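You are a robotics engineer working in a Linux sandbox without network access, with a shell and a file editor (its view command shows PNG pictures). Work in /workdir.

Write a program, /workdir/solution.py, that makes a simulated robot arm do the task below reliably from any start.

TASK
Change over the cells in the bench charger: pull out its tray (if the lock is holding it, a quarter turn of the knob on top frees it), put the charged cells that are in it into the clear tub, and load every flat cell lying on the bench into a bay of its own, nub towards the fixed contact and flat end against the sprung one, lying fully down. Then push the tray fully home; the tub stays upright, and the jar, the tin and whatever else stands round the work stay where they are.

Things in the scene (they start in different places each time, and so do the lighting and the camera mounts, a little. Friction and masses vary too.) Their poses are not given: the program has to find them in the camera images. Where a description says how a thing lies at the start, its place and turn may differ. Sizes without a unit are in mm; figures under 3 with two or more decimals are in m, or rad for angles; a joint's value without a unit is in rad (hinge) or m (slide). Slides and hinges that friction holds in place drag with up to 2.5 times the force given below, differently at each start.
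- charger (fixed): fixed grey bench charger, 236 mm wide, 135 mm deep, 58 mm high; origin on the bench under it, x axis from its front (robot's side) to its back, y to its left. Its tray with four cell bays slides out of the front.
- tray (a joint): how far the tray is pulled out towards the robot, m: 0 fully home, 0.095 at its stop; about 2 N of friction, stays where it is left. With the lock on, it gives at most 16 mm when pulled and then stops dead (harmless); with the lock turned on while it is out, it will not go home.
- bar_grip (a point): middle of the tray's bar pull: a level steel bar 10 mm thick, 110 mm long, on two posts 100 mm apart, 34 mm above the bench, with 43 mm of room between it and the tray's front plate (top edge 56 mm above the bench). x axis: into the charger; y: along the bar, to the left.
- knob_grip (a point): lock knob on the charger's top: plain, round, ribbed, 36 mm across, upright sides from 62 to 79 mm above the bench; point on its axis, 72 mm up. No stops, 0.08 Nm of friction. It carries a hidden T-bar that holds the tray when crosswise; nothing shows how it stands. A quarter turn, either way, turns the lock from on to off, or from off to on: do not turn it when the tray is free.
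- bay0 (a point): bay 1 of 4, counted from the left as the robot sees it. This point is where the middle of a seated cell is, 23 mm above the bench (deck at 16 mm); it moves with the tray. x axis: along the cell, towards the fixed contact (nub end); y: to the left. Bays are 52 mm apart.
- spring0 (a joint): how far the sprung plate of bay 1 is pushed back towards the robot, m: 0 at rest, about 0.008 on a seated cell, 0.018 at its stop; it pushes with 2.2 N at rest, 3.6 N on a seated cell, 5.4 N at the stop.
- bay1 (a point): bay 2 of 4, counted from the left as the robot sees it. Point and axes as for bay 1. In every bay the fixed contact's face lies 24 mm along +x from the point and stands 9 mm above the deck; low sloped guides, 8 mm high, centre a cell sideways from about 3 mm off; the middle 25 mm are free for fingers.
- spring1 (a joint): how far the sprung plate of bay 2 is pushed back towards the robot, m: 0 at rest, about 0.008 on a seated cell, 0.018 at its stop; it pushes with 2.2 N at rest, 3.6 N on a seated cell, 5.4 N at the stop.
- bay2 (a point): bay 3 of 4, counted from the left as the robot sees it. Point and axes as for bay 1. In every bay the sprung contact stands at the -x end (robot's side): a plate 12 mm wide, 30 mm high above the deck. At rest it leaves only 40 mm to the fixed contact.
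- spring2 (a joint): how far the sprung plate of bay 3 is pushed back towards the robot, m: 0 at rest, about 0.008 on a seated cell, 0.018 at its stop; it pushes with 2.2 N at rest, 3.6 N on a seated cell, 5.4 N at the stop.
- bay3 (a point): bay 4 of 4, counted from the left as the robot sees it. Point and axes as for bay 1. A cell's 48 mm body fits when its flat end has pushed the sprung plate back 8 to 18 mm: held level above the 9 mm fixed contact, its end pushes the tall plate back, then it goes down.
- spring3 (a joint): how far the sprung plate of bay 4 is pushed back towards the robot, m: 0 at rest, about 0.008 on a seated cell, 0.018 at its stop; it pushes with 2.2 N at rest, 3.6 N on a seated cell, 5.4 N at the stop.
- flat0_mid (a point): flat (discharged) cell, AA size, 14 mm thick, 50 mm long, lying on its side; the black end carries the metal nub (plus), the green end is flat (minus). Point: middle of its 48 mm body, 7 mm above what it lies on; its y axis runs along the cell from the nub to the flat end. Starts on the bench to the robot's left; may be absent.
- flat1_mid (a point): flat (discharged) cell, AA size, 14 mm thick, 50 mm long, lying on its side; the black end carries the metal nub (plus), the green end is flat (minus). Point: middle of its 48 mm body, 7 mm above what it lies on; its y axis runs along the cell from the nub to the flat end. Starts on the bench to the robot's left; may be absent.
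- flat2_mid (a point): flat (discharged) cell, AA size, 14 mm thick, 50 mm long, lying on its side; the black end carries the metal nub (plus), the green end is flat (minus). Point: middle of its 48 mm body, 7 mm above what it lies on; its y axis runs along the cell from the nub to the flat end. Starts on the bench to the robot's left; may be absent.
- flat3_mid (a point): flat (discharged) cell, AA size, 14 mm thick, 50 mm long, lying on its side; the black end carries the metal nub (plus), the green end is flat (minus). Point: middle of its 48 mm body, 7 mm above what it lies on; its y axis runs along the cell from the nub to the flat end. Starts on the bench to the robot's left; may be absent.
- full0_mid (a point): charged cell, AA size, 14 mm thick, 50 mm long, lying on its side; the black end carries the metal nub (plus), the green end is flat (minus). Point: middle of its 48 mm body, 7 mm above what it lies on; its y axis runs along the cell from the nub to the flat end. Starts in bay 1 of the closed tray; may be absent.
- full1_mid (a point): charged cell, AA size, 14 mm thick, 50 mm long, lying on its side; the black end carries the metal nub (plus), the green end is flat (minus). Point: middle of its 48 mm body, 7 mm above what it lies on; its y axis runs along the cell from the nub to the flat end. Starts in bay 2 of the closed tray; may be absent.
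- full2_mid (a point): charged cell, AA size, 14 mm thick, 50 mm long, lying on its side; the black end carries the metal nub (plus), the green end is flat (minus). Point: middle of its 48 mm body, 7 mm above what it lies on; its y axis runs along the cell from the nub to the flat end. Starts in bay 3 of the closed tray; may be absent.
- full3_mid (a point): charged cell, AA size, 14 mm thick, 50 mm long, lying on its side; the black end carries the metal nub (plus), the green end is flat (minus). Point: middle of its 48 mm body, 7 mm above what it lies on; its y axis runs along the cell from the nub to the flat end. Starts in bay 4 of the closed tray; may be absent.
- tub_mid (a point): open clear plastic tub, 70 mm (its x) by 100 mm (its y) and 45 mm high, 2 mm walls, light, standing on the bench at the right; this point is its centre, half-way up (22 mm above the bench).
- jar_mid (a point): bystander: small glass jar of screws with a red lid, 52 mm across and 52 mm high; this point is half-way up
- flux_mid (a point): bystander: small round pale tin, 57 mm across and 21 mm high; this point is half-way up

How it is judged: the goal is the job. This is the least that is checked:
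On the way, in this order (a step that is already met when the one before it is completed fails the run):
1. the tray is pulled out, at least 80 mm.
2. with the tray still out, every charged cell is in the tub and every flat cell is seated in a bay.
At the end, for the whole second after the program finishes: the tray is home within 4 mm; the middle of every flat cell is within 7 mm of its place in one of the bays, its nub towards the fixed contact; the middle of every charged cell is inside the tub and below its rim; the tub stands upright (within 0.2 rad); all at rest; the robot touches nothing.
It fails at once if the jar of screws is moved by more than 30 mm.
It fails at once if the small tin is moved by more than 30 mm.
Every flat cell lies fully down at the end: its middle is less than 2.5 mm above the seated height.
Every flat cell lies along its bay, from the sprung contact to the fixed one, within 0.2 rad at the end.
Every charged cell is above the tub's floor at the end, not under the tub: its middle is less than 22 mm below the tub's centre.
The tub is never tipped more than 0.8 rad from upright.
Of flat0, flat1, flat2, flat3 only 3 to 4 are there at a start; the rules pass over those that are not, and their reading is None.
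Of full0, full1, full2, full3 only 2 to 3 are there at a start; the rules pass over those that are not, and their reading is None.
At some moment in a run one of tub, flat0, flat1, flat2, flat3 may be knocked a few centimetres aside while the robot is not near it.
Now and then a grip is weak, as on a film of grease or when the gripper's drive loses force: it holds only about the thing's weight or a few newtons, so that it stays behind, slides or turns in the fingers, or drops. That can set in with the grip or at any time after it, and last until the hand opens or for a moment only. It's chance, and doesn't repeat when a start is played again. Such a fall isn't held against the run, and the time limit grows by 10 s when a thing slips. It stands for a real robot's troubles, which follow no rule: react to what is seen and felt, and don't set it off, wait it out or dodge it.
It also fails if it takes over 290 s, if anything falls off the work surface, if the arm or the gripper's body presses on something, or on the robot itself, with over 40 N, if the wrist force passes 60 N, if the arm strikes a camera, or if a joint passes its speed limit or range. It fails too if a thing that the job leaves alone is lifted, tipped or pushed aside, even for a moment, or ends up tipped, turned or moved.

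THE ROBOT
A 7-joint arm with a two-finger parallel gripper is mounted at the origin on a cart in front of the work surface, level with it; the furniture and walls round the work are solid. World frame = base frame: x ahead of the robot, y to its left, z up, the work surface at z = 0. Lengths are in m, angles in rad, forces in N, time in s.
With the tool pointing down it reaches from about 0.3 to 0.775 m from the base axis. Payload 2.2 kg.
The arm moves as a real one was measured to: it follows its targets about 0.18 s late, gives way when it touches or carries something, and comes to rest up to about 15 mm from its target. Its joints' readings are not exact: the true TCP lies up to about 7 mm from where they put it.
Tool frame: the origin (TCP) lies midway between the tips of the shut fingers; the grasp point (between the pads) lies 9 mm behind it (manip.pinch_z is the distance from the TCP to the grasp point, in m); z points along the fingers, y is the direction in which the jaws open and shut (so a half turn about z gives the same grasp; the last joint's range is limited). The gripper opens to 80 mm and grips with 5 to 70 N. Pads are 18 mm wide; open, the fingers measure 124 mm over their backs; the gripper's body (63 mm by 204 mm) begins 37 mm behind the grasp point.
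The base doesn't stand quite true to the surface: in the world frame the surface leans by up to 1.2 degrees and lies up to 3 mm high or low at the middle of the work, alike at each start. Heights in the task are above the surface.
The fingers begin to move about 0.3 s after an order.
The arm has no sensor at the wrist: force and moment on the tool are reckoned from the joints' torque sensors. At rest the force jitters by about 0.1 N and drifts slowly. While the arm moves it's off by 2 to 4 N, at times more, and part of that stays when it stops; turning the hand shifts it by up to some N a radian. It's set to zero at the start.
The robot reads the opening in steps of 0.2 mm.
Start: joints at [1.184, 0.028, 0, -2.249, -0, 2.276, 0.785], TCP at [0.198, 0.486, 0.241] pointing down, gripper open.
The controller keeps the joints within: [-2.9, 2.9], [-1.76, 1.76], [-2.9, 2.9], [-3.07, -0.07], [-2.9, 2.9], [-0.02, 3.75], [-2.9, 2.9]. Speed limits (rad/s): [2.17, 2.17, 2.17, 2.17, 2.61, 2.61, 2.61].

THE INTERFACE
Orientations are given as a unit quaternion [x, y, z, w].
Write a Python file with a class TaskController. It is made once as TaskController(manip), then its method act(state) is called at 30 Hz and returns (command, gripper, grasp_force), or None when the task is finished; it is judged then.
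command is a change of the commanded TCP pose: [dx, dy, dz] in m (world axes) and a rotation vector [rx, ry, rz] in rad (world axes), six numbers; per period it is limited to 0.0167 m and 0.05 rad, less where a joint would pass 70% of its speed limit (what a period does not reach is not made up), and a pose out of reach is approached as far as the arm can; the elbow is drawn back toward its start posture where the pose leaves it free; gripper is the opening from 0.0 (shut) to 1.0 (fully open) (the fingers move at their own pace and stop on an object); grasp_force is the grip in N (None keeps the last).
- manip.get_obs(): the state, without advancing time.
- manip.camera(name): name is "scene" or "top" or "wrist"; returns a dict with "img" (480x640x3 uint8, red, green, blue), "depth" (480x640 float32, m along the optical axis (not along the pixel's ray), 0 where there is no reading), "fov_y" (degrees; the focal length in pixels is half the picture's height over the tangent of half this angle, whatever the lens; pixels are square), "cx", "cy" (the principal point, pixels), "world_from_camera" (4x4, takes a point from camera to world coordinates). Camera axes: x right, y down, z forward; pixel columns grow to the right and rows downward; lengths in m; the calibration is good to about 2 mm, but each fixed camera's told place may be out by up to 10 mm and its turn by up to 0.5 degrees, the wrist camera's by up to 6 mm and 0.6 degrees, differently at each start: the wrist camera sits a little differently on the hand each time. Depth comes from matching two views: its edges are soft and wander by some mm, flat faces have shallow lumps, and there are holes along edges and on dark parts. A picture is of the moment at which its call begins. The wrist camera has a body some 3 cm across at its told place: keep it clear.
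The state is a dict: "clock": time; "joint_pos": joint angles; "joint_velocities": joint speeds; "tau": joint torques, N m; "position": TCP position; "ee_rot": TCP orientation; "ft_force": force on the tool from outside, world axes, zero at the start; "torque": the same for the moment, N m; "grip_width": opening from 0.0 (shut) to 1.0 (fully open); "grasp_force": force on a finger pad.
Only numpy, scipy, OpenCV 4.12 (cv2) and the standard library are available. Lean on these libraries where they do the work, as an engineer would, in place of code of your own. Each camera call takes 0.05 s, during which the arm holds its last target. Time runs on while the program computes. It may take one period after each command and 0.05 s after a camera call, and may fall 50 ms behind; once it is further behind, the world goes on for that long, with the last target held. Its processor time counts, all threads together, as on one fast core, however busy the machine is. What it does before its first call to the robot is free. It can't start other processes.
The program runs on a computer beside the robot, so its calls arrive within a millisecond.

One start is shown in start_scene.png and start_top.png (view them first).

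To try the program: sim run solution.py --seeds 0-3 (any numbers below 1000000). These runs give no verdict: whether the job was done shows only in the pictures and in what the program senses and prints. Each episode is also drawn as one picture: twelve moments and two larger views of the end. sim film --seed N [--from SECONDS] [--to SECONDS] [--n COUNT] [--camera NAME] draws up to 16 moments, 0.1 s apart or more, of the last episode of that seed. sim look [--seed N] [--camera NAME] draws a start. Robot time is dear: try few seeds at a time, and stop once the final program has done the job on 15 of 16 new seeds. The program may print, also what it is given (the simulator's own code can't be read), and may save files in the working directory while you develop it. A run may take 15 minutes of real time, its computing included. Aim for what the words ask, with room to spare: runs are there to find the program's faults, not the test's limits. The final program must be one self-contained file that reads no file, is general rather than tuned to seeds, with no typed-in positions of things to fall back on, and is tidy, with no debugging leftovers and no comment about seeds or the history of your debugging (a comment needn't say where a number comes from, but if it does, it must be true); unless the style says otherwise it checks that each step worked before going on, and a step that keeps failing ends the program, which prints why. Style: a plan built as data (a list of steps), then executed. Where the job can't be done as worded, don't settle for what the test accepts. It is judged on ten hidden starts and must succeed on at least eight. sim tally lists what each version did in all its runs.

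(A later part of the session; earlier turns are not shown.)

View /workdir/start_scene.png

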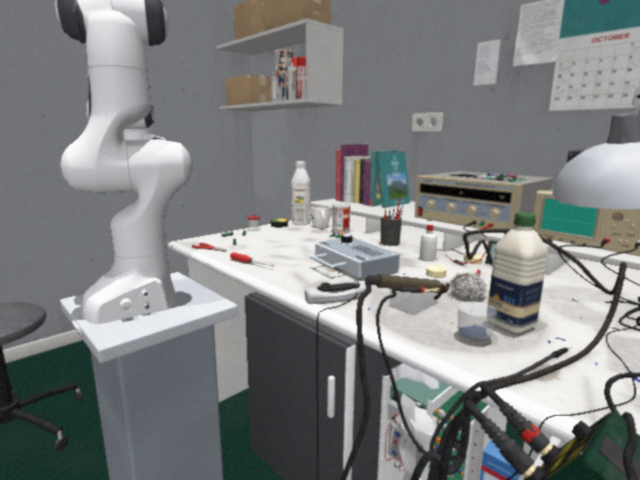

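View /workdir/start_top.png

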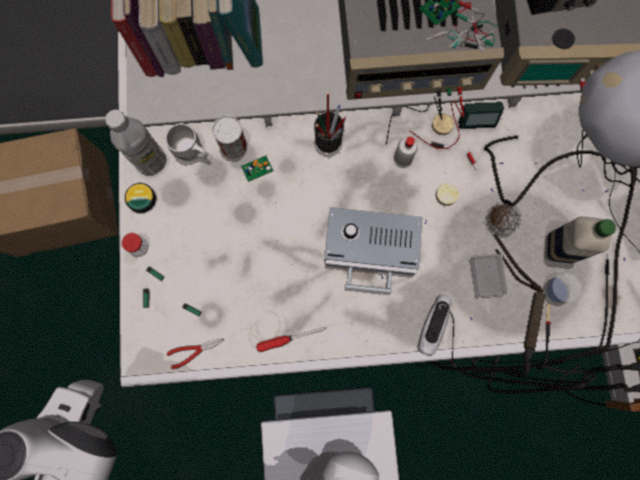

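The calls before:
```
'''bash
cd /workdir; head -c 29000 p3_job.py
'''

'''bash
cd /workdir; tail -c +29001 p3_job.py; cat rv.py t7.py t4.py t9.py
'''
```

```text


# ================================================================ room for the hand

def lowest_tip(obstacles, frame, opening, margin=0.005, holding=False):
    """The least height of the TCP at which the hand, in this frame, clears the obstacle points."""
    x, y = frame.local(obstacles).T
    radius, side, slack = np.sqrt(x * x + y * y), abs(y) - opening / 2, margin / 3
    fingers = (abs(x) < 0.009 + slack) & (side > -slack)
    parts = [  # each part's outline and the height of its underside above the TCP
        (radius < 0.11 + margin, 0.15),
        (radius < 0.055 + margin, 0.10),
        ((x > 0) & (x < 0.088 + margin) & (abs(y + 0.015) < 0.02 + margin), 0.068),
        ((abs(x) < 0.032 + margin) & (abs(y) < 0.102 + margin), 0.041),
        ((abs(x) < 0.011 + slack) & (side < 0.027 + slack), 0.023),
        ((abs(x) < 0.010 + slack) & (side < 0.021 + slack), 0.016),
        (fingers & (side < 0.0135 + slack), 0.0),
        (holding & (abs(x) < CELL_LENGTH / 2 + margin) & (side < slack), -0.003)]
    underside = np.full(len(x), np.inf)
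    for outline, height in parts:
        underside[outline] = height
    needed = np.r_[obstacles[:, 2] - underside, np.zeros(3)]
    return np.partition(needed, -3)[-3]  # two stray points do not count


def near(points, xy, radius=0.14):
    return points[np.linalg.norm(points[:, :2] - xy, axis=1) < radius]


def open_charger(charger):
    """Obstacle points that stand for the charger and its tray, pulled out."""
    x, y = np.meshgrid(np.arange(-CHARGER_DEPTH / 2 - TRAY_TRAVEL - 0.005, CHARGER_DEPTH / 2, 0.003),
                       np.arange(-CHARGER_WIDTH / 2, CHARGER_WIDTH / 2, 0.003))
    xy = charger.xy + np.c_[x.ravel(), y.ravel()] @ charger.axes()
    return np.c_[xy, np.full(len(xy), CHARGER_HEIGHT)]


def within_tub(tub, points, margin=0.0):
    return (abs(tub.local(points)) < np.divide(TUB_SIZE, 2) + margin).all(axis=-1)


@dataclass(frozen=True)
class Grip:
    """A way to take a cell: the hand's turn from the cell's axis, the opening to come down with,
    and the TCP's place towards the nub, to the side of the axis and below it."""
    turn: float
    opening: float
    along: float = 0.0
    across: float = 0.0
    depth: float = 0.005

    def frame(self, cell):
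        return cell.frame.moved(self.along, self.across, self.turn)

    def tip(self, cell):
        return cell.height + self.along * cell.slope - self.depth

    def size(self):
        """What the fingers will measure when they have shut."""
        return CELL_LENGTH if abs(np.cos(self.turn)) < 0.5 else 2 * CELL_RADIUS


# Turns and openings; shutting the fingers squares a cell that is taken askew.
SKEWS = [(0, 0.030), (0.25, 0.036), (-0.25, 0.036), (0.5, 0.043), (-0.5, 0.043), (0, 0.021)]
LOADING_GRIPS = [Grip(turn, opening, along=0.0045) for turn, opening in SKEWS]
END_GRIPS = [Grip(side * np.pi / 2 + skew, opening, across=across)
             for skew in (0, 0.15, -0.15, 0.3, -0.3) for across in (0, 0.003, -0.003, 0.006, -0.006)
             for opening in (0.068, 0.056) for side in (1, -1)]
AWKWARD_GRIPS = [Grip(turn + flip, opening, along, across, depth)
                 for depth, across in ((0.005, 0), (0.005, 0.003), (0.005, -0.003), (0.002, 0))
                 for along in (0, 0.006, -0.006, 0.012, -0.012, 0.017, -0.017, 0.022, -0.022)
                 for turn, opening in SKEWS for flip in (0, np.pi) if not across or opening > 0.025]
ANY_GRIPS = LOADING_GRIPS + END_GRIPS + AWKWARD_GRIPS


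def choose_grip(cell, obstacles, grips, margins=(0.005, 0.0)):
    """The first of the grips that the wrist can take and that has room, with a margin if possible."""
    obstacles = near(obstacles, cell.frame.xy)
    own = (abs(cell.frame.local(obstacles)) < [0.028, 0.0095]).all(axis=1)
    own &= obstacles[:, 2] < cell.height + 0.013
    # Low things only matter within the fingers' reach; tall ones need fewer points further off.
    close = np.linalg.norm(obstacles[:, :2] - cell.frame.xy, axis=1) < 0.065
    obstacles = np.vstack([obstacles[close & ~own & (obstacles[:, 2] > cell.height - 0.003)],
                           obstacles[~close & (obstacles[:, 2] > cell.height + 0.035)][::2]])
    for margin in margins:
        for grip in grips:
            frame = grip.frame(cell)
            if (wrist_yaw(frame) is not None
                    and lowest_tip(obstacles, frame, grip.opening, margin) < grip.tip(cell) + 0.0025):
                return grip
    return None


# ================================================================ the job

CRUISE = 0.115  # TCP height at which a hanging cell passes over the knob
READY_OPENING = 0.030
STALL_FORCE = 15.0  # well above the tray's friction and the error of the force estimate
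BUMP_FORCE = 13.0


class Changeover:
    """What is known about the bench, and the actions and checks that the plan is made of."""

    def __init__(self, manip, state):
        self.manip = manip
        wrist, overhead = manip.camera("wrist"), manip.camera("top")
        self.told_mount = np.linalg.inv(tool_pose(state)) @ wrist["world_from_camera"]
        self.mount = calibrate_wrist(wrist, self.told_mount)
        self.arm = Arm(state, find_bench(overhead))
        self.to_bench = np.linalg.inv(self.arm.bench)
        self.parked = self.arm.goal.copy()

        self.layout = View(overhead, self.to_bench @ overhead["world_from_camera"])
        tall = self.layout.obstacles(CHARGER_HEIGHT + 0.03)
        robot = (tall[:, 0] < REACH[0]) | (np.linalg.norm(tall[:, :2] - self.parked[:2], axis=1) < 0.16)
        self.tall = tall[~robot]
        self.charger = find_charger(self.layout)
        self.flats = spot_cells(self.layout)
        self.tub = find_tub(self.layout, *RIGHT_SIDE, wall_height=0.018)
        if self.tub is None or not 0 < len(self.flats) <= len(BAY_Y):
            raise Failed(f"tub seen: {self.tub is not None}; flat cells seen: {len(self.flats)}")

        self.knob = self.bar = self.home = self.bench_z = self.tray = self.deck_z = None
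        self.view = self.viewed_at = None
        self.overhead_shift = np.zeros(2)  # makes the overhead camera agree with the wrist camera
        self.tray_out, self.locked = 0.0, False
        self.filled = set()  # bays that hold a seated cell
        self.loaded = set()  # bays into which a flat cell has been put
        self.in_tub = 0
        self.pile = np.empty((0, 3))  # points on the cells in the tub, counted from its centre
        self.target = None   # where the cell being moved was last known to be
        self.seen = None     # obstacle points round the cell last picked up
        self.missed = set()  # grips that have not closed on that cell

    # ------------------------------------------------------------ looking and getting about

    def look(self):
        """The wrist camera's view; one picture serves until the next command."""
        if self.viewed_at != self.arm.state["clock"]:
            shot = self.manip.camera("wrist")
            tool = self.to_bench @ shot["world_from_camera"] @ np.linalg.inv(self.told_mount)
            self.view, self.viewed_at = View(shot, tool @ self.mount, tool), self.arm.state["clock"]
        return self.view

    def look_overhead(self):
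        shot = self.manip.camera("top")
        camera = self.to_bench @ shot["world_from_camera"]
        camera[:2, 3] += self.overhead_shift
        view = View(shot, camera)
        self.tub = find_tub(view, self.tub.xy, 0.15, wall_height=0.018) or self.tub
        return view

    def travel(self, frame, height=CRUISE, tolerance=0.003, until=None):
        """Go to a frame at this height, or higher if something tall stands on the way."""
        arm, yaw = self.arm, wrist_yaw(frame)
        if yaw is None or np.linalg.norm(frame.xy) > REACH[1]:
            raise Failed("the place is out of reach")
        needed = []
        for x, y, turn in np.linspace(arm.goal[[0, 1, 3]], [*frame.xy, yaw], 10):
            pose = Frame(np.array([x, y]), turn)
            needed.append(lowest_tip(near(self.tall, pose.xy), pose, MAX_OPENING, 0.02) + 0.02)
        clear = max(needed + [min(height, CRUISE)])
        if arm.goal[2] < clear - 0.005:
            yield from arm.move(z=clear, until=until)
        yield from arm.move(frame.xy, max(height, clear), yaw, until=until)
        yield from arm.settle(tolerance)

    def descend(self, z, speed=0.15, tolerance=0.0012):
        """Go straight down, but no further than to the first thing that is in the way."""
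        arm = self.arm
        rest = arm.force[2]

        def bumped():
            return arm.force[2] - rest > BUMP_FORCE

        if (yield from arm.move(z=z, speed=speed, until=bumped)) or bumped():
            raise Failed("the hand met something on its way down")
        yield from arm.settle(tolerance, timeout=1.0)

    def back_off(self):
        """After a failure: let go of the bar or the knob, and go up."""
        self.arm.relax()
        if self.target is None and self.arm.opening == 0:
            yield from self.arm.fingers(self.arm.gap + 0.016)
        yield from self.arm.move(z=max(self.arm.goal[2], CRUISE), speed=0.2)
        yield from self.arm.settle(0.003)

    # ------------------------------------------------------------ the tray and its lock

    def measure_charger(self):
        """From above: the charger, its knob and the bar; how far the tray is from where it began."""
        self.arm.opening = READY_OPENING
        yield from self.travel(self.charger.moved(-0.03), 0.2)
        view = self.look()
        if self.home is None:
            rough, self.charger = self.charger, find_charger(view)
            self.overhead_shift += self.charger.xy - rough.xy
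        self.knob, self.bar = find_knob(view, self.charger), find_bar(view, self.charger)
        self.bench_z = view.bench_z
        distance = (self.knob - self.bar) @ heading(self.charger.yaw)
        self.home = self.home or distance
        self.tray_out = distance - self.home

    def grip_bar(self):
        self.arm.opening = 0.032
        yield from self.travel(Frame(self.bar, self.charger.yaw + np.pi / 2))
        yield from self.descend(self.bench_z(self.bar) + BAR_HEIGHT - self.manip.pinch_z, 0.2, 0.002)
        yield from self.arm.fingers(0, 40)
        if abs(self.arm.gap - 2 * BAR_RADIUS) > 0.004:
            raise Failed("the fingers did not shut on the bar")

    def slide_tray(self, distance):
        """Move the gripped bar inwards (outwards if negative) until it stops dead, if it does."""
        arm = self.arm
        way = np.sign(distance) * heading(self.charger.yaw)
        rest, start, places = arm.force, arm.position, deque(maxlen=4)

        def stalled():
            places.append(arm.position[:2] @ way)
            return (rest - arm.force)[:2] @ way > STALL_FORCE and np.ptp(places) < 0.001

        def lost():
            return abs(arm.gap - 2 * BAR_RADIUS) > 0.008

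        end = arm.goal[:2] + way * (abs(distance) + 0.055)
        yield from arm.move(end, speed=0.08, compliant=True, until=lambda: stalled() or lost())
        yield from arm.wait(0.15, compliant=True)
        stopped_dead = (rest - arm.force)[:2] @ way > 0.8 * STALL_FORCE and not lost()
        arm.relax()
        yield from arm.wait(0.2, compliant=True)
        shift = (arm.position - start)[:2] @ heading(self.charger.yaw)
        self.bar = self.bar + shift * heading(self.charger.yaw)
        self.tray_out -= shift
        return stopped_dead

    def release_bar(self):
        yield from self.arm.fingers(READY_OPENING)
        yield from self.arm.move(z=CRUISE)

    def pull_tray(self):
        yield from self.grip_bar()
        stopped_dead = yield from self.slide_tray(min(self.tray_out - TRAY_TRAVEL, -0.001))
        self.locked = stopped_dead and self.tray_out < TRAY_TRAVEL / 2
        if self.locked:
            yield from self.slide_tray(max(self.tray_out, 0.001))
        yield from self.release_bar()
        self.tray = Frame(self.bar, self.charger.yaw).moved(-BAR_X)
        if self.locked:
            raise Failed("the lock holds the tray")

    def free_tray(self):
        """Turn the knob if the lock was felt to hold; if not, see where the tray was left."""
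        if not self.locked:
            yield from self.measure_charger()
            return
        arm = self.arm
        arm.opening = 0.058
        yield from self.travel(Frame(self.knob, np.pi / 4))
        yield from self.descend(self.bench_z(self.knob) + KNOB_GRIP_HEIGHT)
        yield from arm.fingers(0, 40)
        if abs(arm.gap - KNOB_DIAMETER) > 0.005:
            raise Failed("the fingers did not shut on the knob")
        yield from arm.move(yaw=arm.goal[3] - np.pi / 2)
        yield from arm.settle(0.002, timeout=0.8)
        self.locked = False
        yield from arm.fingers(0.058)
        yield from arm.move(z=CRUISE)

    def push_tray(self):
        yield from self.grip_bar()
        yield from self.slide_tray(max(self.tray_out, 0.001))
        yield from self.release_bar()

    def check_tray_home(self):
        yield from self.measure_charger()
        if self.tray_out > 0.0025:
            raise Failed(f"the tray is still {self.tray_out * 1000:.0f} mm out")

    def view_tray(self, bay=None, until=None):
        """Measure the open tray from above it, on this bay's side. Returns the view."""
        y = 0 if bay is None else 0.6 * BAY_Y[bay]
        yield from self.travel(self.tray.moved(-0.022, y), tolerance=0.0015, until=until)
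        view = self.look()
        self.tray, deck_height, self.tray_out = find_tray(view, self.tray)
        self.deck_z = lambda xy: view.bench_z(xy) + deck_height
        self.bar = self.tray.at(BAR_X)
        return view

    def check_tray_out(self):
        view = yield from self.view_tray()
        if self.tray_out < TRAY_TRAVEL - 0.005:
            raise Failed(f"the tray is only {self.tray_out * 1000:.0f} mm out")
        self.filled = {bay for bay in range(len(BAY_Y)) if self.green_in_bay(view, bay)}

    def keep_tray_out(self):
        if self.tray_out < TRAY_TRAVEL - 0.008:
            yield from self.pull_tray()
            yield from self.view_tray()

    def bay(self, index):
        return self.tray.moved(0, BAY_Y[index])

    def green_in_bay(self, view, bay):
        green = view.cloud(view.green & view.band(DECK_HEIGHT, CHARGER_HEIGHT))
        return (abs(self.bay(bay).local(green)) < [0.025, 0.01]).all(axis=1).sum() > 150

    def cell_in_bay(self, cells, bay):
        """The cell that lies along the bay between its contacts, nub to the fixed one, if any."""
        for cell in cells:
            if ((abs(self.bay(bay).local(cell.frame.xy)) < [0.004, 0.004]).all()
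                    and abs(wrap(cell.frame.yaw - self.tray.yaw)) < 0.12):
                return cell
        return None

    # ------------------------------------------------------------ finding and picking up cells

    def is_loose(self, frame):
        """Neither in the tub nor in a bay that is known to be filled."""
        return not within_tub(self.tub, frame.xy, 0.004) and not any(
            (abs(self.bay(bay).local(frame.xy)) < [0.012, 0.009]).all() for bay in self.filled)

    def is_charged(self, frame):
        """Loose, and either on the tray or away from the flat cells that wait on the bench."""
        on_tray = (abs(self.tray.local(frame.xy)) < [0.05, 0.11]).all()
        return self.is_loose(frame) and (
            on_tray or all(np.linalg.norm(frame.xy - flat.xy) > 0.08 for flat in self.flats))

    def cells_like(self, view, wanted):
        """The wanted cells in a view. Off the charger, green above a cell's height is something else."""
        def plausible(cell):
            x, y = self.charger.local(cell.frame.xy)
            on_charger = abs(y) < CHARGER_WIDTH / 2 and -TRAY_TRAVEL < x + CHARGER_DEPTH / 2 < CHARGER_DEPTH
            return on_charger or cell.height < 2.5 * CELL_RADIUS

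        return [cell for cell in find_cells(view) if plausible(cell) and wanted(cell.frame)]

    def inspect(self, guess, wanted):
        """Look round a place for a wanted cell. Returns the nearest and the view, or None."""
        turns = (0, 0.5, -0.5, np.pi)
        poses = (guess.moved(0, turn=turn).moved(-0.025) for turn in turns)
        pose = next((pose for pose in poses if wrist_yaw(pose) is not None), guess)
        self.arm.opening = READY_OPENING
        yield from self.travel(pose, 0.125, tolerance=0.002)
        view = self.look()
        if np.linalg.norm(guess.xy - self.tub.xy) < 0.12:
            self.tub = find_tub(view, self.tub.xy, 0.14, wall_height=0.03) or self.tub
        cells = self.cells_like(view, wanted)
        cells.sort(key=lambda cell: np.linalg.norm(cell.frame.xy - guess.xy))
        return (cells[0], view) if cells else None

    def search(self, wanted):
        """Find the target cell where it was last known to be, or else from overhead."""
        found = yield from self.inspect(self.target, wanted)
        if found is None:
            yield from self.travel(Frame(self.parked[:2], self.parked[3]), self.parked[2], 0.01)
            spots = [spot for spot in spot_cells(self.look_overhead()) if wanted(spot)]
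            spots.sort(key=lambda spot: np.linalg.norm(spot.xy - self.target.xy))
            for spot in spots:
                found = found or (yield from self.inspect(spot, wanted))
        return found

    def pick(self, cell, view, wanted):
        """Take a loose cell with the best grip that has room, and lift it."""
        arm = self.arm
        self.seen = np.empty((0, 3))
        for _ in range(3):
            self.target = cell.frame
            self.seen = np.vstack([self.seen, view.obstacles(0.005)])
            grip = choose_grip(cell, self.seen, [grip for grip in ANY_GRIPS if grip not in self.missed])
            if grip is None:
                raise Failed("there is no room to grip the cell")
            frame = grip.frame(cell)
            if (abs(wrist_yaw(frame) - arm.goal[3]) < 0.55
                    and np.linalg.norm(frame.xy - arm.goal[:2]) < 0.055):
                break
            found = yield from self.inspect(frame, wanted)
            if found is None:
                raise Failed("the cell is no longer in view")
            cell, view = found
        else:
            raise Failed("the views of the cell do not agree")
        arm.opening = grip.opening
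        self.missed.add(grip)
        yield from arm.move(frame.xy, CRUISE - 0.02, wrist_yaw(frame))
        yield from arm.settle(0.003)
        yield from self.descend(view.bench_z(frame.xy) + max(grip.tip(cell), 0.002))
        yield from self.shut_on_cell(grip.size())
        self.missed.clear()
        yield from arm.move(z=CRUISE, speed=0.25)
        yield from arm.settle(0.004)
        if not self.holding():
            raise Failed("the cell did not come up with the hand")

    def shut_on_cell(self, size):
        yield from self.arm.fingers(0, 45)
        if abs(self.arm.gap - size) > 0.004:
            yield from self.arm.fingers(max(self.arm.gap + 0.008, 0.022))
            raise Failed("the fingers did not shut on the cell")

    def holding(self):
        """Whether a cell is felt between the fingers and seen there."""
        if self.arm.opening > 0 or self.arm.gap < CELL_RADIUS:
            return False
        view = self.look()
        close = np.linalg.norm(view.in_tool[view.green & (view.shot["depth"] > 0)], axis=1) < 0.045
        return close.sum() > 80

    def side_held_cell(self):
        """How the cell sits if it is held by its sides; None if by its ends, or not at all."""
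        return find_held_cell(self.look()) if CELL_RADIUS < self.arm.gap < 3 * CELL_RADIUS else None

    def track_load(self):
        """Called while carrying: keeps the place up to which the cell was still in the fingers."""
        if self.arm.opening == 0 and self.arm.gap > 1.7 * CELL_RADIUS:
            self.target = Frame(self.arm.position[:2], self.arm.goal[3])

    def clear_spot(self):
        """The nearest patch of bare bench with room for the hand all round, on the cells' side."""
        layout = self.layout
        height = cv2.medianBlur(np.where(layout.valid, layout.height, 1).astype(np.float32), 5)
        scale = np.median(layout.shot["depth"][abs(height) < 0.004]) / focal_length(layout.shot)
        room = ndimage.distance_transform_edt((abs(height) < 0.007) & ~layout.green) * scale
        headroom = ndimage.distance_transform_edt((height < 0.035) | ~layout.valid) * scale
        spots = layout.points[(room > 0.04) & (headroom > 0.12) & layout.valid][::3, :2]
        reach = np.linalg.norm(spots, axis=1)
        x, y = self.charger.local(spots).T
        beside_tray = np.hypot(np.maximum(-x - 0.17, 0), np.maximum(y - CHARGER_WIDTH / 2, 0))
        spots = spots[(reach > 0.4) & (reach < 0.7) & (y > 0) & (beside_tray > 0.12)]
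        others = np.vstack([flat.xy for flat in self.flats] + [self.seen[self.seen[:, 2] > 0.009, :2]])
        gaps = KDTree(others).query(spots)[0]
        if not len(spots) or gaps.max() < 0.04:
            raise Failed("there is no clear place to put the cell down")
        spots = spots[gaps >= min(0.06, gaps.max())]
        return spots[np.linalg.norm(spots - self.arm.goal[:2], axis=1).argmin()]

    def set_down(self):
        """Lay the held cell on a clear patch, to be gripped afresh."""
        arm = self.arm
        held = self.side_held_cell()
        spot = Frame(self.clear_spot(), arm.goal[3])
        if wrist_yaw(spot) is None or (held and not held.nub_ahead):
            spot.yaw = np.arctan2(spot.xy[1], spot.xy[0]) + np.pi / 2
        yield from self.travel(spot, until=self.track_load)
        z = self.look().bench_z(spot.xy) + 0.003
        if held and abs(held.slope) > 0.15:
            # Drawn along the bench by its low end in a light grip, a hanging cell swings level.
            yield from self.descend(z + 0.03, tolerance=0.003)
            arm.grip_force = 5
            yield from arm.move(spot.at(np.sign(held.slope) * 0.025), z + 0.003, speed=0.04, compliant=True)
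            yield from arm.wait(0.3, compliant=True)
        else:
            yield from self.descend(z, tolerance=0.002)
        self.track_load()
        yield from arm.fingers(arm.gap + 0.014)
        yield from arm.move(z=CRUISE)

    # ------------------------------------------------------------ making room for the tray

    def hemmed_in(self, flat):
        """Whether the charger, with its tray out, would leave no room for a loading grip."""
        cell = Cell(flat, CELL_RADIUS, 0)
        return choose_grip(cell, open_charger(self.charger), LOADING_GRIPS, margins=[0.008]) is None

    def move_aside(self, index):
        self.target = self.target or self.flats[index]
        if not self.holding():
            others = self.flats[:index] + self.flats[index + 1:]

            def wanted(frame):
                return all(np.linalg.norm(frame.xy - other.xy) > 0.025 for other in others)

            found = yield from self.search(wanted)
            if found is None:
                raise Failed("the flat cell is not to be found")
            yield from self.pick(*found, wanted)
        yield from self.set_down()

    def check_aside(self, index):
        found = yield from self.inspect(Frame(self.target.xy, self.arm.goal[3]), self.is_loose)
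        if found is None or np.linalg.norm(found[0].frame.xy - self.target.xy) > 0.04:
            raise Failed("the cell is not where it was put down")
        self.flats[index], self.target = found[0].frame, None

    def tub_in_the_way(self):
        return within_tub(self.tub, open_charger(self.charger), 0.003).any()

    def move_tub(self):
        """Pinch a wall and carry the tub, just off the bench, the shortest way out of the tray's path."""
        arm, tip = self.arm, TUB_HEIGHT - 0.016
        arm.opening = READY_OPENING
        view = yield from self.view_tub()
        tub = self.tub
        if not self.tub_in_the_way():
            return
        close, wide = view.obstacles(0.007), self.layout.obstacles(0.015)
        obstacles = near(np.vstack([close[~within_tub(tub, close, 0.006)],
                                    wide[~within_tub(tub, wide, 0.03)]]), tub.xy, 0.25)
        path = near(open_charger(self.charger), tub.xy, 0.2)
        walls = []
        for side, turn in product((0.5, -0.5), (0, np.pi)):
            walls.append(tub.moved(side * TUB_SIZE[0], 0, turn + np.pi / 2))
            walls.append(tub.moved(0, side * TUB_SIZE[1], turn))
        walls = [wall for wall in walls if wrist_yaw(wall) is not None]
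        walls.sort(key=lambda wall: abs(wrist_yaw(wall) - arm.goal[3]))

        def fits(shift):
            def blocked(points, share, margin):
                return within_tub(Frame(tub.xy + share * shift, tub.yaw), points, margin).sum() > 3
            return not (blocked(path, 1, 0.012) or blocked(obstacles, 1, 0.01)
                        or blocked(obstacles, 0.33, 0.003) or blocked(obstacles, 0.66, 0.003))

        shifts = (distance * heading(way) for distance in np.arange(0.02, 0.125, 0.01)
                  for way in np.arange(24) * np.pi / 12)
        moves = ((wall, shift) for shift in filter(fits, shifts) for wall in walls if all(
            lowest_tip(obstacles, Frame(wall.xy + share * shift, wall.yaw), READY_OPENING) < tip
            for share in (0, 0.5, 1)))
        wall, shift = next(moves, (None, None))
        if wall is None:
            raise Failed("there is no clear place for the tub")
        NOTE('tub shift',shift*1e3)
        z = view.bench_z(wall.xy) + tip
        yield from self.travel(wall)
        yield from self.descend(z, tolerance=0.002)
        yield from arm.fingers(0, 25)
        yield from arm.move(z=z + 0.005)
        yield from arm.move(wall.xy + shift, speed=0.08)
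        yield from arm.move(z=z)
        yield from arm.settle(0.002)
        yield from arm.fingers(READY_OPENING)
        yield from arm.move(z=CRUISE)
        self.tub = Frame(tub.xy + shift, tub.yaw)

    def check_tub_clear(self):
        yield from self.view_tub()
        if self.tub_in_the_way():
            raise Failed("the tub is still in the tray's path")

    # ------------------------------------------------------------ charged cells

    def lift_from_bay(self, bay):
        arm = self.arm
        arm.opening = READY_OPENING
        yield from self.view_tray(bay)
        place = self.bay(bay)
        z = self.deck_z(place.xy) + 0.0025
        yield from arm.move(place.xy, CRUISE - 0.04, wrist_yaw(place))
        yield from arm.settle(0.002)
        yield from self.descend(z, speed=0.12)
        self.target = place
        self.filled.discard(bay)
        yield from self.shut_on_cell(2 * CELL_RADIUS)
        # Off the fixed contact and over it, then forwards to let the spring out gently.
        yield from arm.move(place.at(-0.002), z + 0.014, speed=0.05)
        yield from arm.move(place.at(0.009), z + 0.018, speed=0.05)
        yield from arm.move(z=CRUISE, speed=0.25)
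        yield from arm.settle(0.004)
        if not self.holding():
            raise Failed("the cell did not come out of its bay")

    def release_pose(self, obstacles):
        """Height and frame over the tub: low, over a free part of its floor, with little turning."""
        arm, options = self.arm, []
        # The held cell hides the tub's floor, so the pile comes from the look after the last release.
        obstacles = np.vstack([near(obstacles, self.tub.xy, 0.17), self.pile + [*self.tub.xy, 0]])
        places = ((0, 0), (0.018, 0), (-0.018, 0), (0, 0.017), (0, -0.017))
        for place, turn in product(places, np.arange(12) * np.pi / 6):
            frame = self.tub.moved(*place, turn)
            yaw = wrist_yaw(frame)
            if yaw is None:
                continue
            lowest = lowest_tip(obstacles, frame, arm.gap + 0.01, 0.006, holding=True)
            tip = max(lowest + 0.008, TUB_HEIGHT - 0.009)
            below = obstacles[(abs(frame.local(obstacles)) < [0.026, 0.007]).all(axis=1), 2]
            ends = np.array([frame.at(-CELL_LENGTH / 2), frame.at(CELL_LENGTH / 2)])
            if within_tub(self.tub, ends, -0.009).all():
                detour = 0.012 * abs(yaw - arm.goal[3]) + 0.2 * np.hypot(*place)
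                options.append((tip + 3 * below.max(initial=0) + detour, tip, frame))
        return min(options, key=lambda option: option[0])[1:]

    def view_tub(self):
        """Measure the tub from above; if it is not where it was, find it from overhead first."""
        for _ in range(2):
            _, frame = self.release_pose(self.tall)
            yield from self.travel(frame.moved(-0.025), 0.13, until=self.track_load)
            view = self.look()
            tub = find_tub(view, self.tub.xy, 0.14, wall_height=0.03)
            if tub is not None:
                self.tub = tub
                return view
            yield from self.travel(self.tray, until=self.track_load)
            self
```

```text
.look_overhead()
        raise Failed("the tub is not in view")

    def empty_bay(self, bay):
        arm = self.arm
        if self.target is None:
            yield from self.keep_tray_out()
            yield from self.lift_from_bay(bay)
        elif not self.holding():
            found = yield from self.search(self.is_charged)
            if found is None:  # it may have fallen into the tub, which the check will show
                yield from self.view_tub()
                return
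            if self.cell_in_bay([found[0]], bay):
                yield from self.lift_from_bay(bay)
            else:
                yield from self.pick(*found, self.is_charged)
        view = yield from self.view_tub()
        if not self.holding():
            raise Failed("the cell was lost on the way to the tub")
        tip, frame = self.release_pose(np.vstack([view.obstacles(0.009), self.tall]))
        held = self.side_held_cell()
        if held and abs(held.ahead) > 0.01:  # held by one end: aim the cell, and stay above the rim
            frame, tip = frame.moved(-held.ahead), max(tip, TUB_HEIGHT + 0.008)
        NOTE('release',tip,self.tub.local(frame.xy),wrap(frame.yaw-self.tub.yaw))
        above = arm.goal[2]
        yield from arm.move(frame.xy, yaw=wrist_yaw(frame), until=self.track_load)
        yield from arm.settle(0.004)
        yield from self.descend(view.bench_z(frame.xy) + tip, 0.2, 0.003)
        self.track_load()
        yield from arm.fingers(max(arm.gap, 2 * CELL_RADIUS) + 0.01)
        yield from arm.move(z=above)

    def check_in_tub(self):
        """The fingers are empty, no charged cell lies outside, and the tub shows green enough."""
        yield from self.arm.settle(0.004)
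        view = self.look()
        self.tub = find_tub(view, self.tub.xy, 0.14, wall_height=0.03) or self.tub
        strays = self.cells_like(view, self.is_charged)
        if strays:
            self.target = strays[0].frame
            raise Failed("a charged cell lies outside the tub")
        points = view.obstacles(0.009)
        points = points[within_tub(self.tub, points, -0.007) & (points[:, 2] < TUB_HEIGHT + 0.005)]
        self.pile = points - [*self.tub.xy, 0]

        rows, columns = np.nonzero(view.green)
        floor = view.cast(rows, columns, view.bench_z(self.tub.xy) + CELL_RADIUS)
        height = np.where(view.valid[rows, columns], view.height[rows, columns], 0)
        layers = np.clip(np.round(height / (2 * CELL_RADIUS)), 1, 3)  # cells may lie on one another
        pixel = (view.camera[2, 3] - CELL_RADIUS) / focal_length(view.shot)
        area = layers[within_tub(self.tub, floor)].sum() * pixel ** 2
        cells = area / (2 * CELL_RADIUS * (CELL_LENGTH / 2 + BLACK_STARTS))
        NOTE('tub green', cells)
        if cells < 0.4 * (self.in_tub + 1):
            raise Failed("the cell is not seen in the tub")
        self.in_tub, self.target = self.in_tub + 1, None

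    # ------------------------------------------------------------ flat cells

    def flats_left(self):
        if not self.flats:
            self.flats = [spot for spot in spot_cells(self.look_overhead())
                          if self.is_loose(spot) and abs(self.tray.local(spot.xy)[1]) > CHARGER_WIDTH / 2
                          and np.linalg.norm(spot.xy - self.tub.xy) > 0.1]
        return bool(self.flats)

    def take_flat(self, bay):
        """Get a flat cell into the fingers in a way that a bay will take. False if it is in the bay."""
        for _ in range(3):
            if not self.holding():
                found = yield from self.search(self.is_loose)
                if found is None:
                    raise Failed("the flat cell is not to be found")
                cell, view = found
                if self.cell_in_bay([cell], bay) and cell.height < DECK_HEIGHT + CELL_RADIUS + 0.002:
                    return False
                yield from self.pick(cell, view, self.is_loose)
            held = self.side_held_cell()
            if held and held.loadable():
                return True
            yield from self.set_down()
        raise Failed("the cell does not sit right in the fingers")

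    def loadable_cell(self):
        held = self.side_held_cell()
        if held is None:
            raise Failed("the cell has left the fingers")
        if not held.loadable():
            raise Failed("the cell has shifted in the fingers")
        return held

    def load_bay(self, bay):
        arm = self.arm
        if self.target is None:
            yield from self.keep_tray_out()
            self.flats.sort(key=lambda flat: np.linalg.norm(flat.xy - self.tray.xy))
            self.target = self.flats.pop(0)
        if not (yield from self.take_flat(bay)):
            return
        view = yield from self.view_tray(bay, until=self.track_load)
        held = self.loadable_cell()
        if self.green_in_bay(view, bay):
            raise Failed("the bay is not empty")
        place = self.bay(bay)
        self.target = place
        seated = self.deck_z(place.xy) + CELL_RADIUS

        # Level above the fixed contact, with the flat end just short of the sprung plate.
        start = place.at(0.013 - held.ahead)
        yield from arm.move(start, CRUISE - 0.04, wrist_yaw(place))
        yield from arm.settle(0.002)
        yield from self.descend(seated + 0.0125 - held.above, speed=0.1, tolerance=0.0015)
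        # Push the plate back and go down behind the contact without lingering, for until then
        # only the grip keeps the spring from shooting the cell into the charger.
        def cell_x():
            return place.local(arm.position)[0] + held.ahead

        arm.push = -SPRING_FORCE * np.r_[heading(place.yaw), 0]
        yield from arm.move(place.at(-0.0045 - held.ahead), seated + 0.0105 - held.above, speed=0.06)
        yield from arm.wait(1.5, until=lambda: cell_x() < -0.003)
        try:
            held = self.loadable_cell()
            NOTE('cell_x',cell_x()*1e3)
            if cell_x() > -0.0015:
                raise Failed("the sprung plate is not pushed back far enough")
        except Failed:
            arm.push = np.zeros(3)
            yield from arm.move(start, seated + 0.0125 - held.above, speed=0.05)
            yield from arm.wait(0.3)
            raise
        yield from arm.move(z=seated - held.above - 0.002, speed=0.09)
        yield from arm.wait(0.6)
        arm.push = np.zeros(3)
        yield from arm.fingers(0.026)
        yield from arm.move(z=CRUISE, speed=0.3)

    def press_down(self, cell):
        arm = self.arm
        arm.opening = 0
        top = self.deck_z(cell.frame.xy) + 2 * CELL_RADIUS
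        yield from arm.move(cell.frame.xy, top + 0.04)
        yield from arm.settle(0.002)
        yield from self.descend(top + 0.012, speed=0.1)
        yield from arm.move(z=top - 0.012, speed=0.03, compliant=True)
        yield from arm.wait(0.4, compliant=True)
        yield from arm.move(z=CRUISE, speed=0.3)
        arm.opening = READY_OPENING

    def check_seated(self, bay):
        for pressed in (False, True):
            view = yield from self.view_tray(bay)
            cell = self.cell_in_bay(find_cells(view), bay)
            if cell is None:
                break
            raised = view.bench_z(cell.frame.xy) + cell.height - CELL_RADIUS - self.deck_z(cell.frame.xy)
            NOTE('seated', self.bay(bay).local(cell.frame.xy) * 1e3, raised * 1e3, cell.slope)
            if raised < 0.0012 and abs(cell.slope) < 0.06:
                self.filled.add(bay)
                self.loaded.add(bay)
                self.target = None
                return
            if not pressed:
                yield from self.press_down(cell)
        raise Failed("the cell is not seated")

    def reload_disturbed(self):
        """Look over the loaded bays, and load again any whose cell has been disturbed since."""
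        view = yield from self.view_tray()
        cells = find_cells(view)
        for bay in sorted(self.loaded):
            if self.cell_in_bay(cells, bay) is None:
                self.filled.discard(bay)
                self.target = self.target or self.bay(bay)
                yield from self.load_bay(bay)
                yield from self.check_seated(bay)


# ================================================================ the plan

@dataclass
class Step:
    """`do`, `check` and `remedy` are motions; `remedy` comes before each new try."""
    name: str
    do: Callable
    check: Callable = None
    remedy: Callable = None
    needed: Callable = lambda: True
    tries: int = 6


def make_plan(job):
    bays = range(len(BAY_Y))
    return [
        *(Step(f"move flat cell {i + 1} clear of the charger", partial(job.move_aside, i),
               partial(job.check_aside, i))
          for i, flat in enumerate(job.flats) if job.hemmed_in(flat)),
        Step("measure the charger", job.measure_charger, tries=2),
        *([Step("move the tub clear of the tray", job.move_tub, job.check_tub_clear)]
          if job.tub_in_the_way() else []),
        Step("pull the tray out", job.pull_tray, job.check_tray_out, remedy=job.free_tray),
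        *(Step(f"move the charged cell from bay {bay + 1} to the tub", partial(job.empty_bay, bay),
               job.check_in_tub, needed=lambda bay=bay: bay in job.filled)
          for bay in reversed(bays)),
        *(Step(f"load a flat cell into bay {bay + 1}", partial(job.load_bay, bay),
               partial(job.check_seated, bay), needed=job.flats_left)
          for bay in reversed(bays)),
        Step("look over the loaded bays", job.reload_disturbed),
        Step("push the tray home", job.push_tray, job.check_tray_home),
    ]


def execute(plan, job):
    """Carry out the steps in order. Raises Failed when one of them has used up its tries."""
    for step in plan:
        if not step.needed():
            continue
        for attempt in range(step.tries):
            try:
                for motion in (step.remedy if attempt else None, step.do, step.check):
                    if motion:
                        yield from motion()
                print(f"{job.arm.state['clock']:5.1f} s  done: {step.name}")
                break
            except Failed as reason:
                print(f"{job.arm.state['clock']:5.1f} s  {step.name}, try {attempt + 1}: {reason}")
                yield from job.back_off()
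        else:
            raise Failed(f"'{step.name}' failed {step.tries} times")


class TaskController:
    def __init__(self, manip):
        self.manip = manip
        self.job = self.commands = None

    def act(self, state):
        try:
            if self.job is None:
                self.job = Changeover(self.manip, state)
                self.commands = execute(make_plan(self.job), self.job)
            self.job.arm.state = state
            return next(self.commands, None)
        except Failed as reason:
            print(f"giving up: {reason}")
            return None
from lib import *
import pickle,sys
def load(n):
    import glob
    L,S=pickle.load(open(glob.glob(f'd/r{int(n):03d}_*')[0],'rb'))
    return L,[(t,dict(h,img=cv2.imdecode(h['img'],1),depth=cv2.imdecode(h['depth'],-1).astype('f4')/1e4),c,T) for t,h,c,T in S]
if __name__=='__main__':
    ims=[]
    for a in sys.argv[1:]:
        n,ts=a.split(':');L,S=load(n);print(n,[round(s[0],1) for s in S])
        for t in ts.split(','):
            s=min(S,key=lambda s:abs(s[0]-float(t)));im=s[1]['img'][...,::-1].copy();cv2.putText(im,'%s %.1f'%(n,s[0]),(5,25),0,.8,(0,0,255),2);ims.append(im)
    while len(ims)%3: ims.append(ims[0]*0)
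    cv2.imwrite('a.png',np.vstack([np.hstack(ims[i:i+3]) for i in range(0,len(ims),3)]))
from rv import *
import lib,glob
np.set_printoptions(precision=2,suppress=True,linewidth=200)
# Every cell near the picture's middle, and every cell in a bay, against the count of clean green patches.
tot=miss=bays=wrong=0;odd=[]
for f in sorted(glob.glob('d/r0*')):
    r=int(f[3:6])
    for s in load(r)[1]:
        if s[3] is None or s[3][2,3]<.09: continue
        v=View(*s[1:]);cs=find_cells(v);T=s[3];hand=Frame(T[:2,3],np.arctan2(T[1,0],T[0,0]))
        for b in blobs(v.green&v.valid,600):
            if b[0].min()>30 and b[0].max()<320 and b[1].min()>40 and b[1].max()<600:
                p=np.median(v.points[b],0);h=np.median(v.height[b])
                if p[1]>-.17 and np.hypot(*p[:2])<.76:
                    tot+=1
                    if not any(np.linalg.norm(c.frame.xy-p[:2])<.012 for c in cs): miss+=1;print('miss',r,round(s[0],1),p,h,len(b[0]))
        for c in cs:
            if abs(c.height-.023)<.0015 and c.frame.xy[1]<.25 and abs(c.slope)<.04:
                bays+=1
                if np.cos(c.frame.yaw)<0: wrong+=1;print('wrong',r,round(s[0],1),c)
            elif c.frame.xy[1]>.3 and c.height>.012: print('odd',r,round(s[0],1),c.frame.xy,c.height)
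print(tot,miss,bays,wrong)
from rv import *
import glob
np.set_printoptions(precision=0,suppress=True,linewidth=200)
L,S=load(12)
for t in (82.9,85.6):
    s=min(S,key=lambda s:abs(s[0]-t));v=View(*s[1:])
    if s[3] is None: print([f.xy*1e3 for f in spot_cells(v)])
    else:
        for c in find_cells(v): print(c.frame.xy*1e3,c.frame.yaw,c.height,choose_grip(c,v.obstacles(.005),ANY_GRIPS))
out=[]
for k in range(32):
    d=pickle.load(open(f'd/s{k}.pkl','rb'));b=find_bench(d['top']);out.append(len(spot_cells(View(d['top'],np.linalg.inv(b)@d['top']['world_from_camera']))))
print(out,'before: 4 3 3 3 4 3 4 3 3 3 4 4 3 3 4 4 4 3 4 3 3 3 4 3 4 3 4 3 3 3 3 4')
# does the floor mask cost any detections on the saved wrist pictures?
src=open('lib.py').read().replace(' & (above_floor > 0)','');old={'__name__':'rv'};exec(src,old);n=0
for r in (0,2,3,7,11,13,14):
    for s in load(r)[1]:
        if s[3] is None: continue
        a,b=View(*s[1:]),old['View'](*s[1:]);ca,cb=find_cells(a),old['find_cells'](b);ha,hb=find_held_cell(a),old['find_held_cell'](b);n+=1
        if len(ca)!=len(cb) or (ha is None)!=(hb is None) or (ha and abs(ha.ahead-hb.ahead)>3e-4): print(r,round(s[0],1),len(ca),len(cb),ha,hb)
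print(n)
from rv import *
np.set_printoptions(precision=2,suppress=True,linewidth=200)
ims=[]
for r,t in [(21,125.2),(21,45.4),(21,33),(3,112.1),(17,76.2),(20,0)]:
    s=min(load(r)[1],key=lambda s:abs(s[0]-t));v=View(*s[1:]);im=cv2.GaussianBlur(s[1]['img'],(5,5),1).astype('f4');w=np.median(im[v.band(-.004,.004)],0);im*=w[1]/w
    g=np.minimum(im[...,1]-im[...,0],2.5*(im[...,1]-im[...,2]))
    h=cv2.applyColorMap(np.uint8(np.clip((v.height+.005)/.055,0,1)*255),cv2.COLORMAP_TURBO);h[~v.valid]=0
    ims.append(np.hstack([s[1]['img'][...,::-1],cv2.applyColorMap(np.uint8(np.clip(g/24,0,1)*255),cv2.COLORMAP_JET),h])[40:340])
    if t==125.2: print(np.c_[im[165:256:5,298],g[165:256:5,298],v.height[165:256:5,298]*1e3])
cv2.imwrite('a.png',np.vstack(ims))
from kin import fk
q0=np.array([1.184,.028,0,-2.249,0,2.276,.785]);out=[]
for xy in ((.45,.15),(.65,.2),(.72,.1),(.55,-.2)):
  b=np.arctan2(xy[1],xy[0])
  for rel in (-1.6,-.8,0,.8,1.6,2.4,3.1):
    for lean in (.5,-.5):
        q=np.array([b,.4,0,-2,0,2.4,.785-rel])
        for i in range(200):
            p,R,J=fk(q);e=difference((np.r_[xy,.006],Rotation.from_euler('xyz',[np.pi,-lean*min(i/50,1),b+rel])),(p,Rotation.from_matrix(R)));Ji=np.linalg.pinv(J);q+=.5*Ji@e+.05*(np.eye(7)-Ji@J)@np.r_[0,0,-q[2],0,0,0,0]
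        out.append(np.r_[q,np.linalg.norm(e)*1e3,q[6]-(.785-rel)])
out=np.array(out);print(out.min(0),out.max(0))
```

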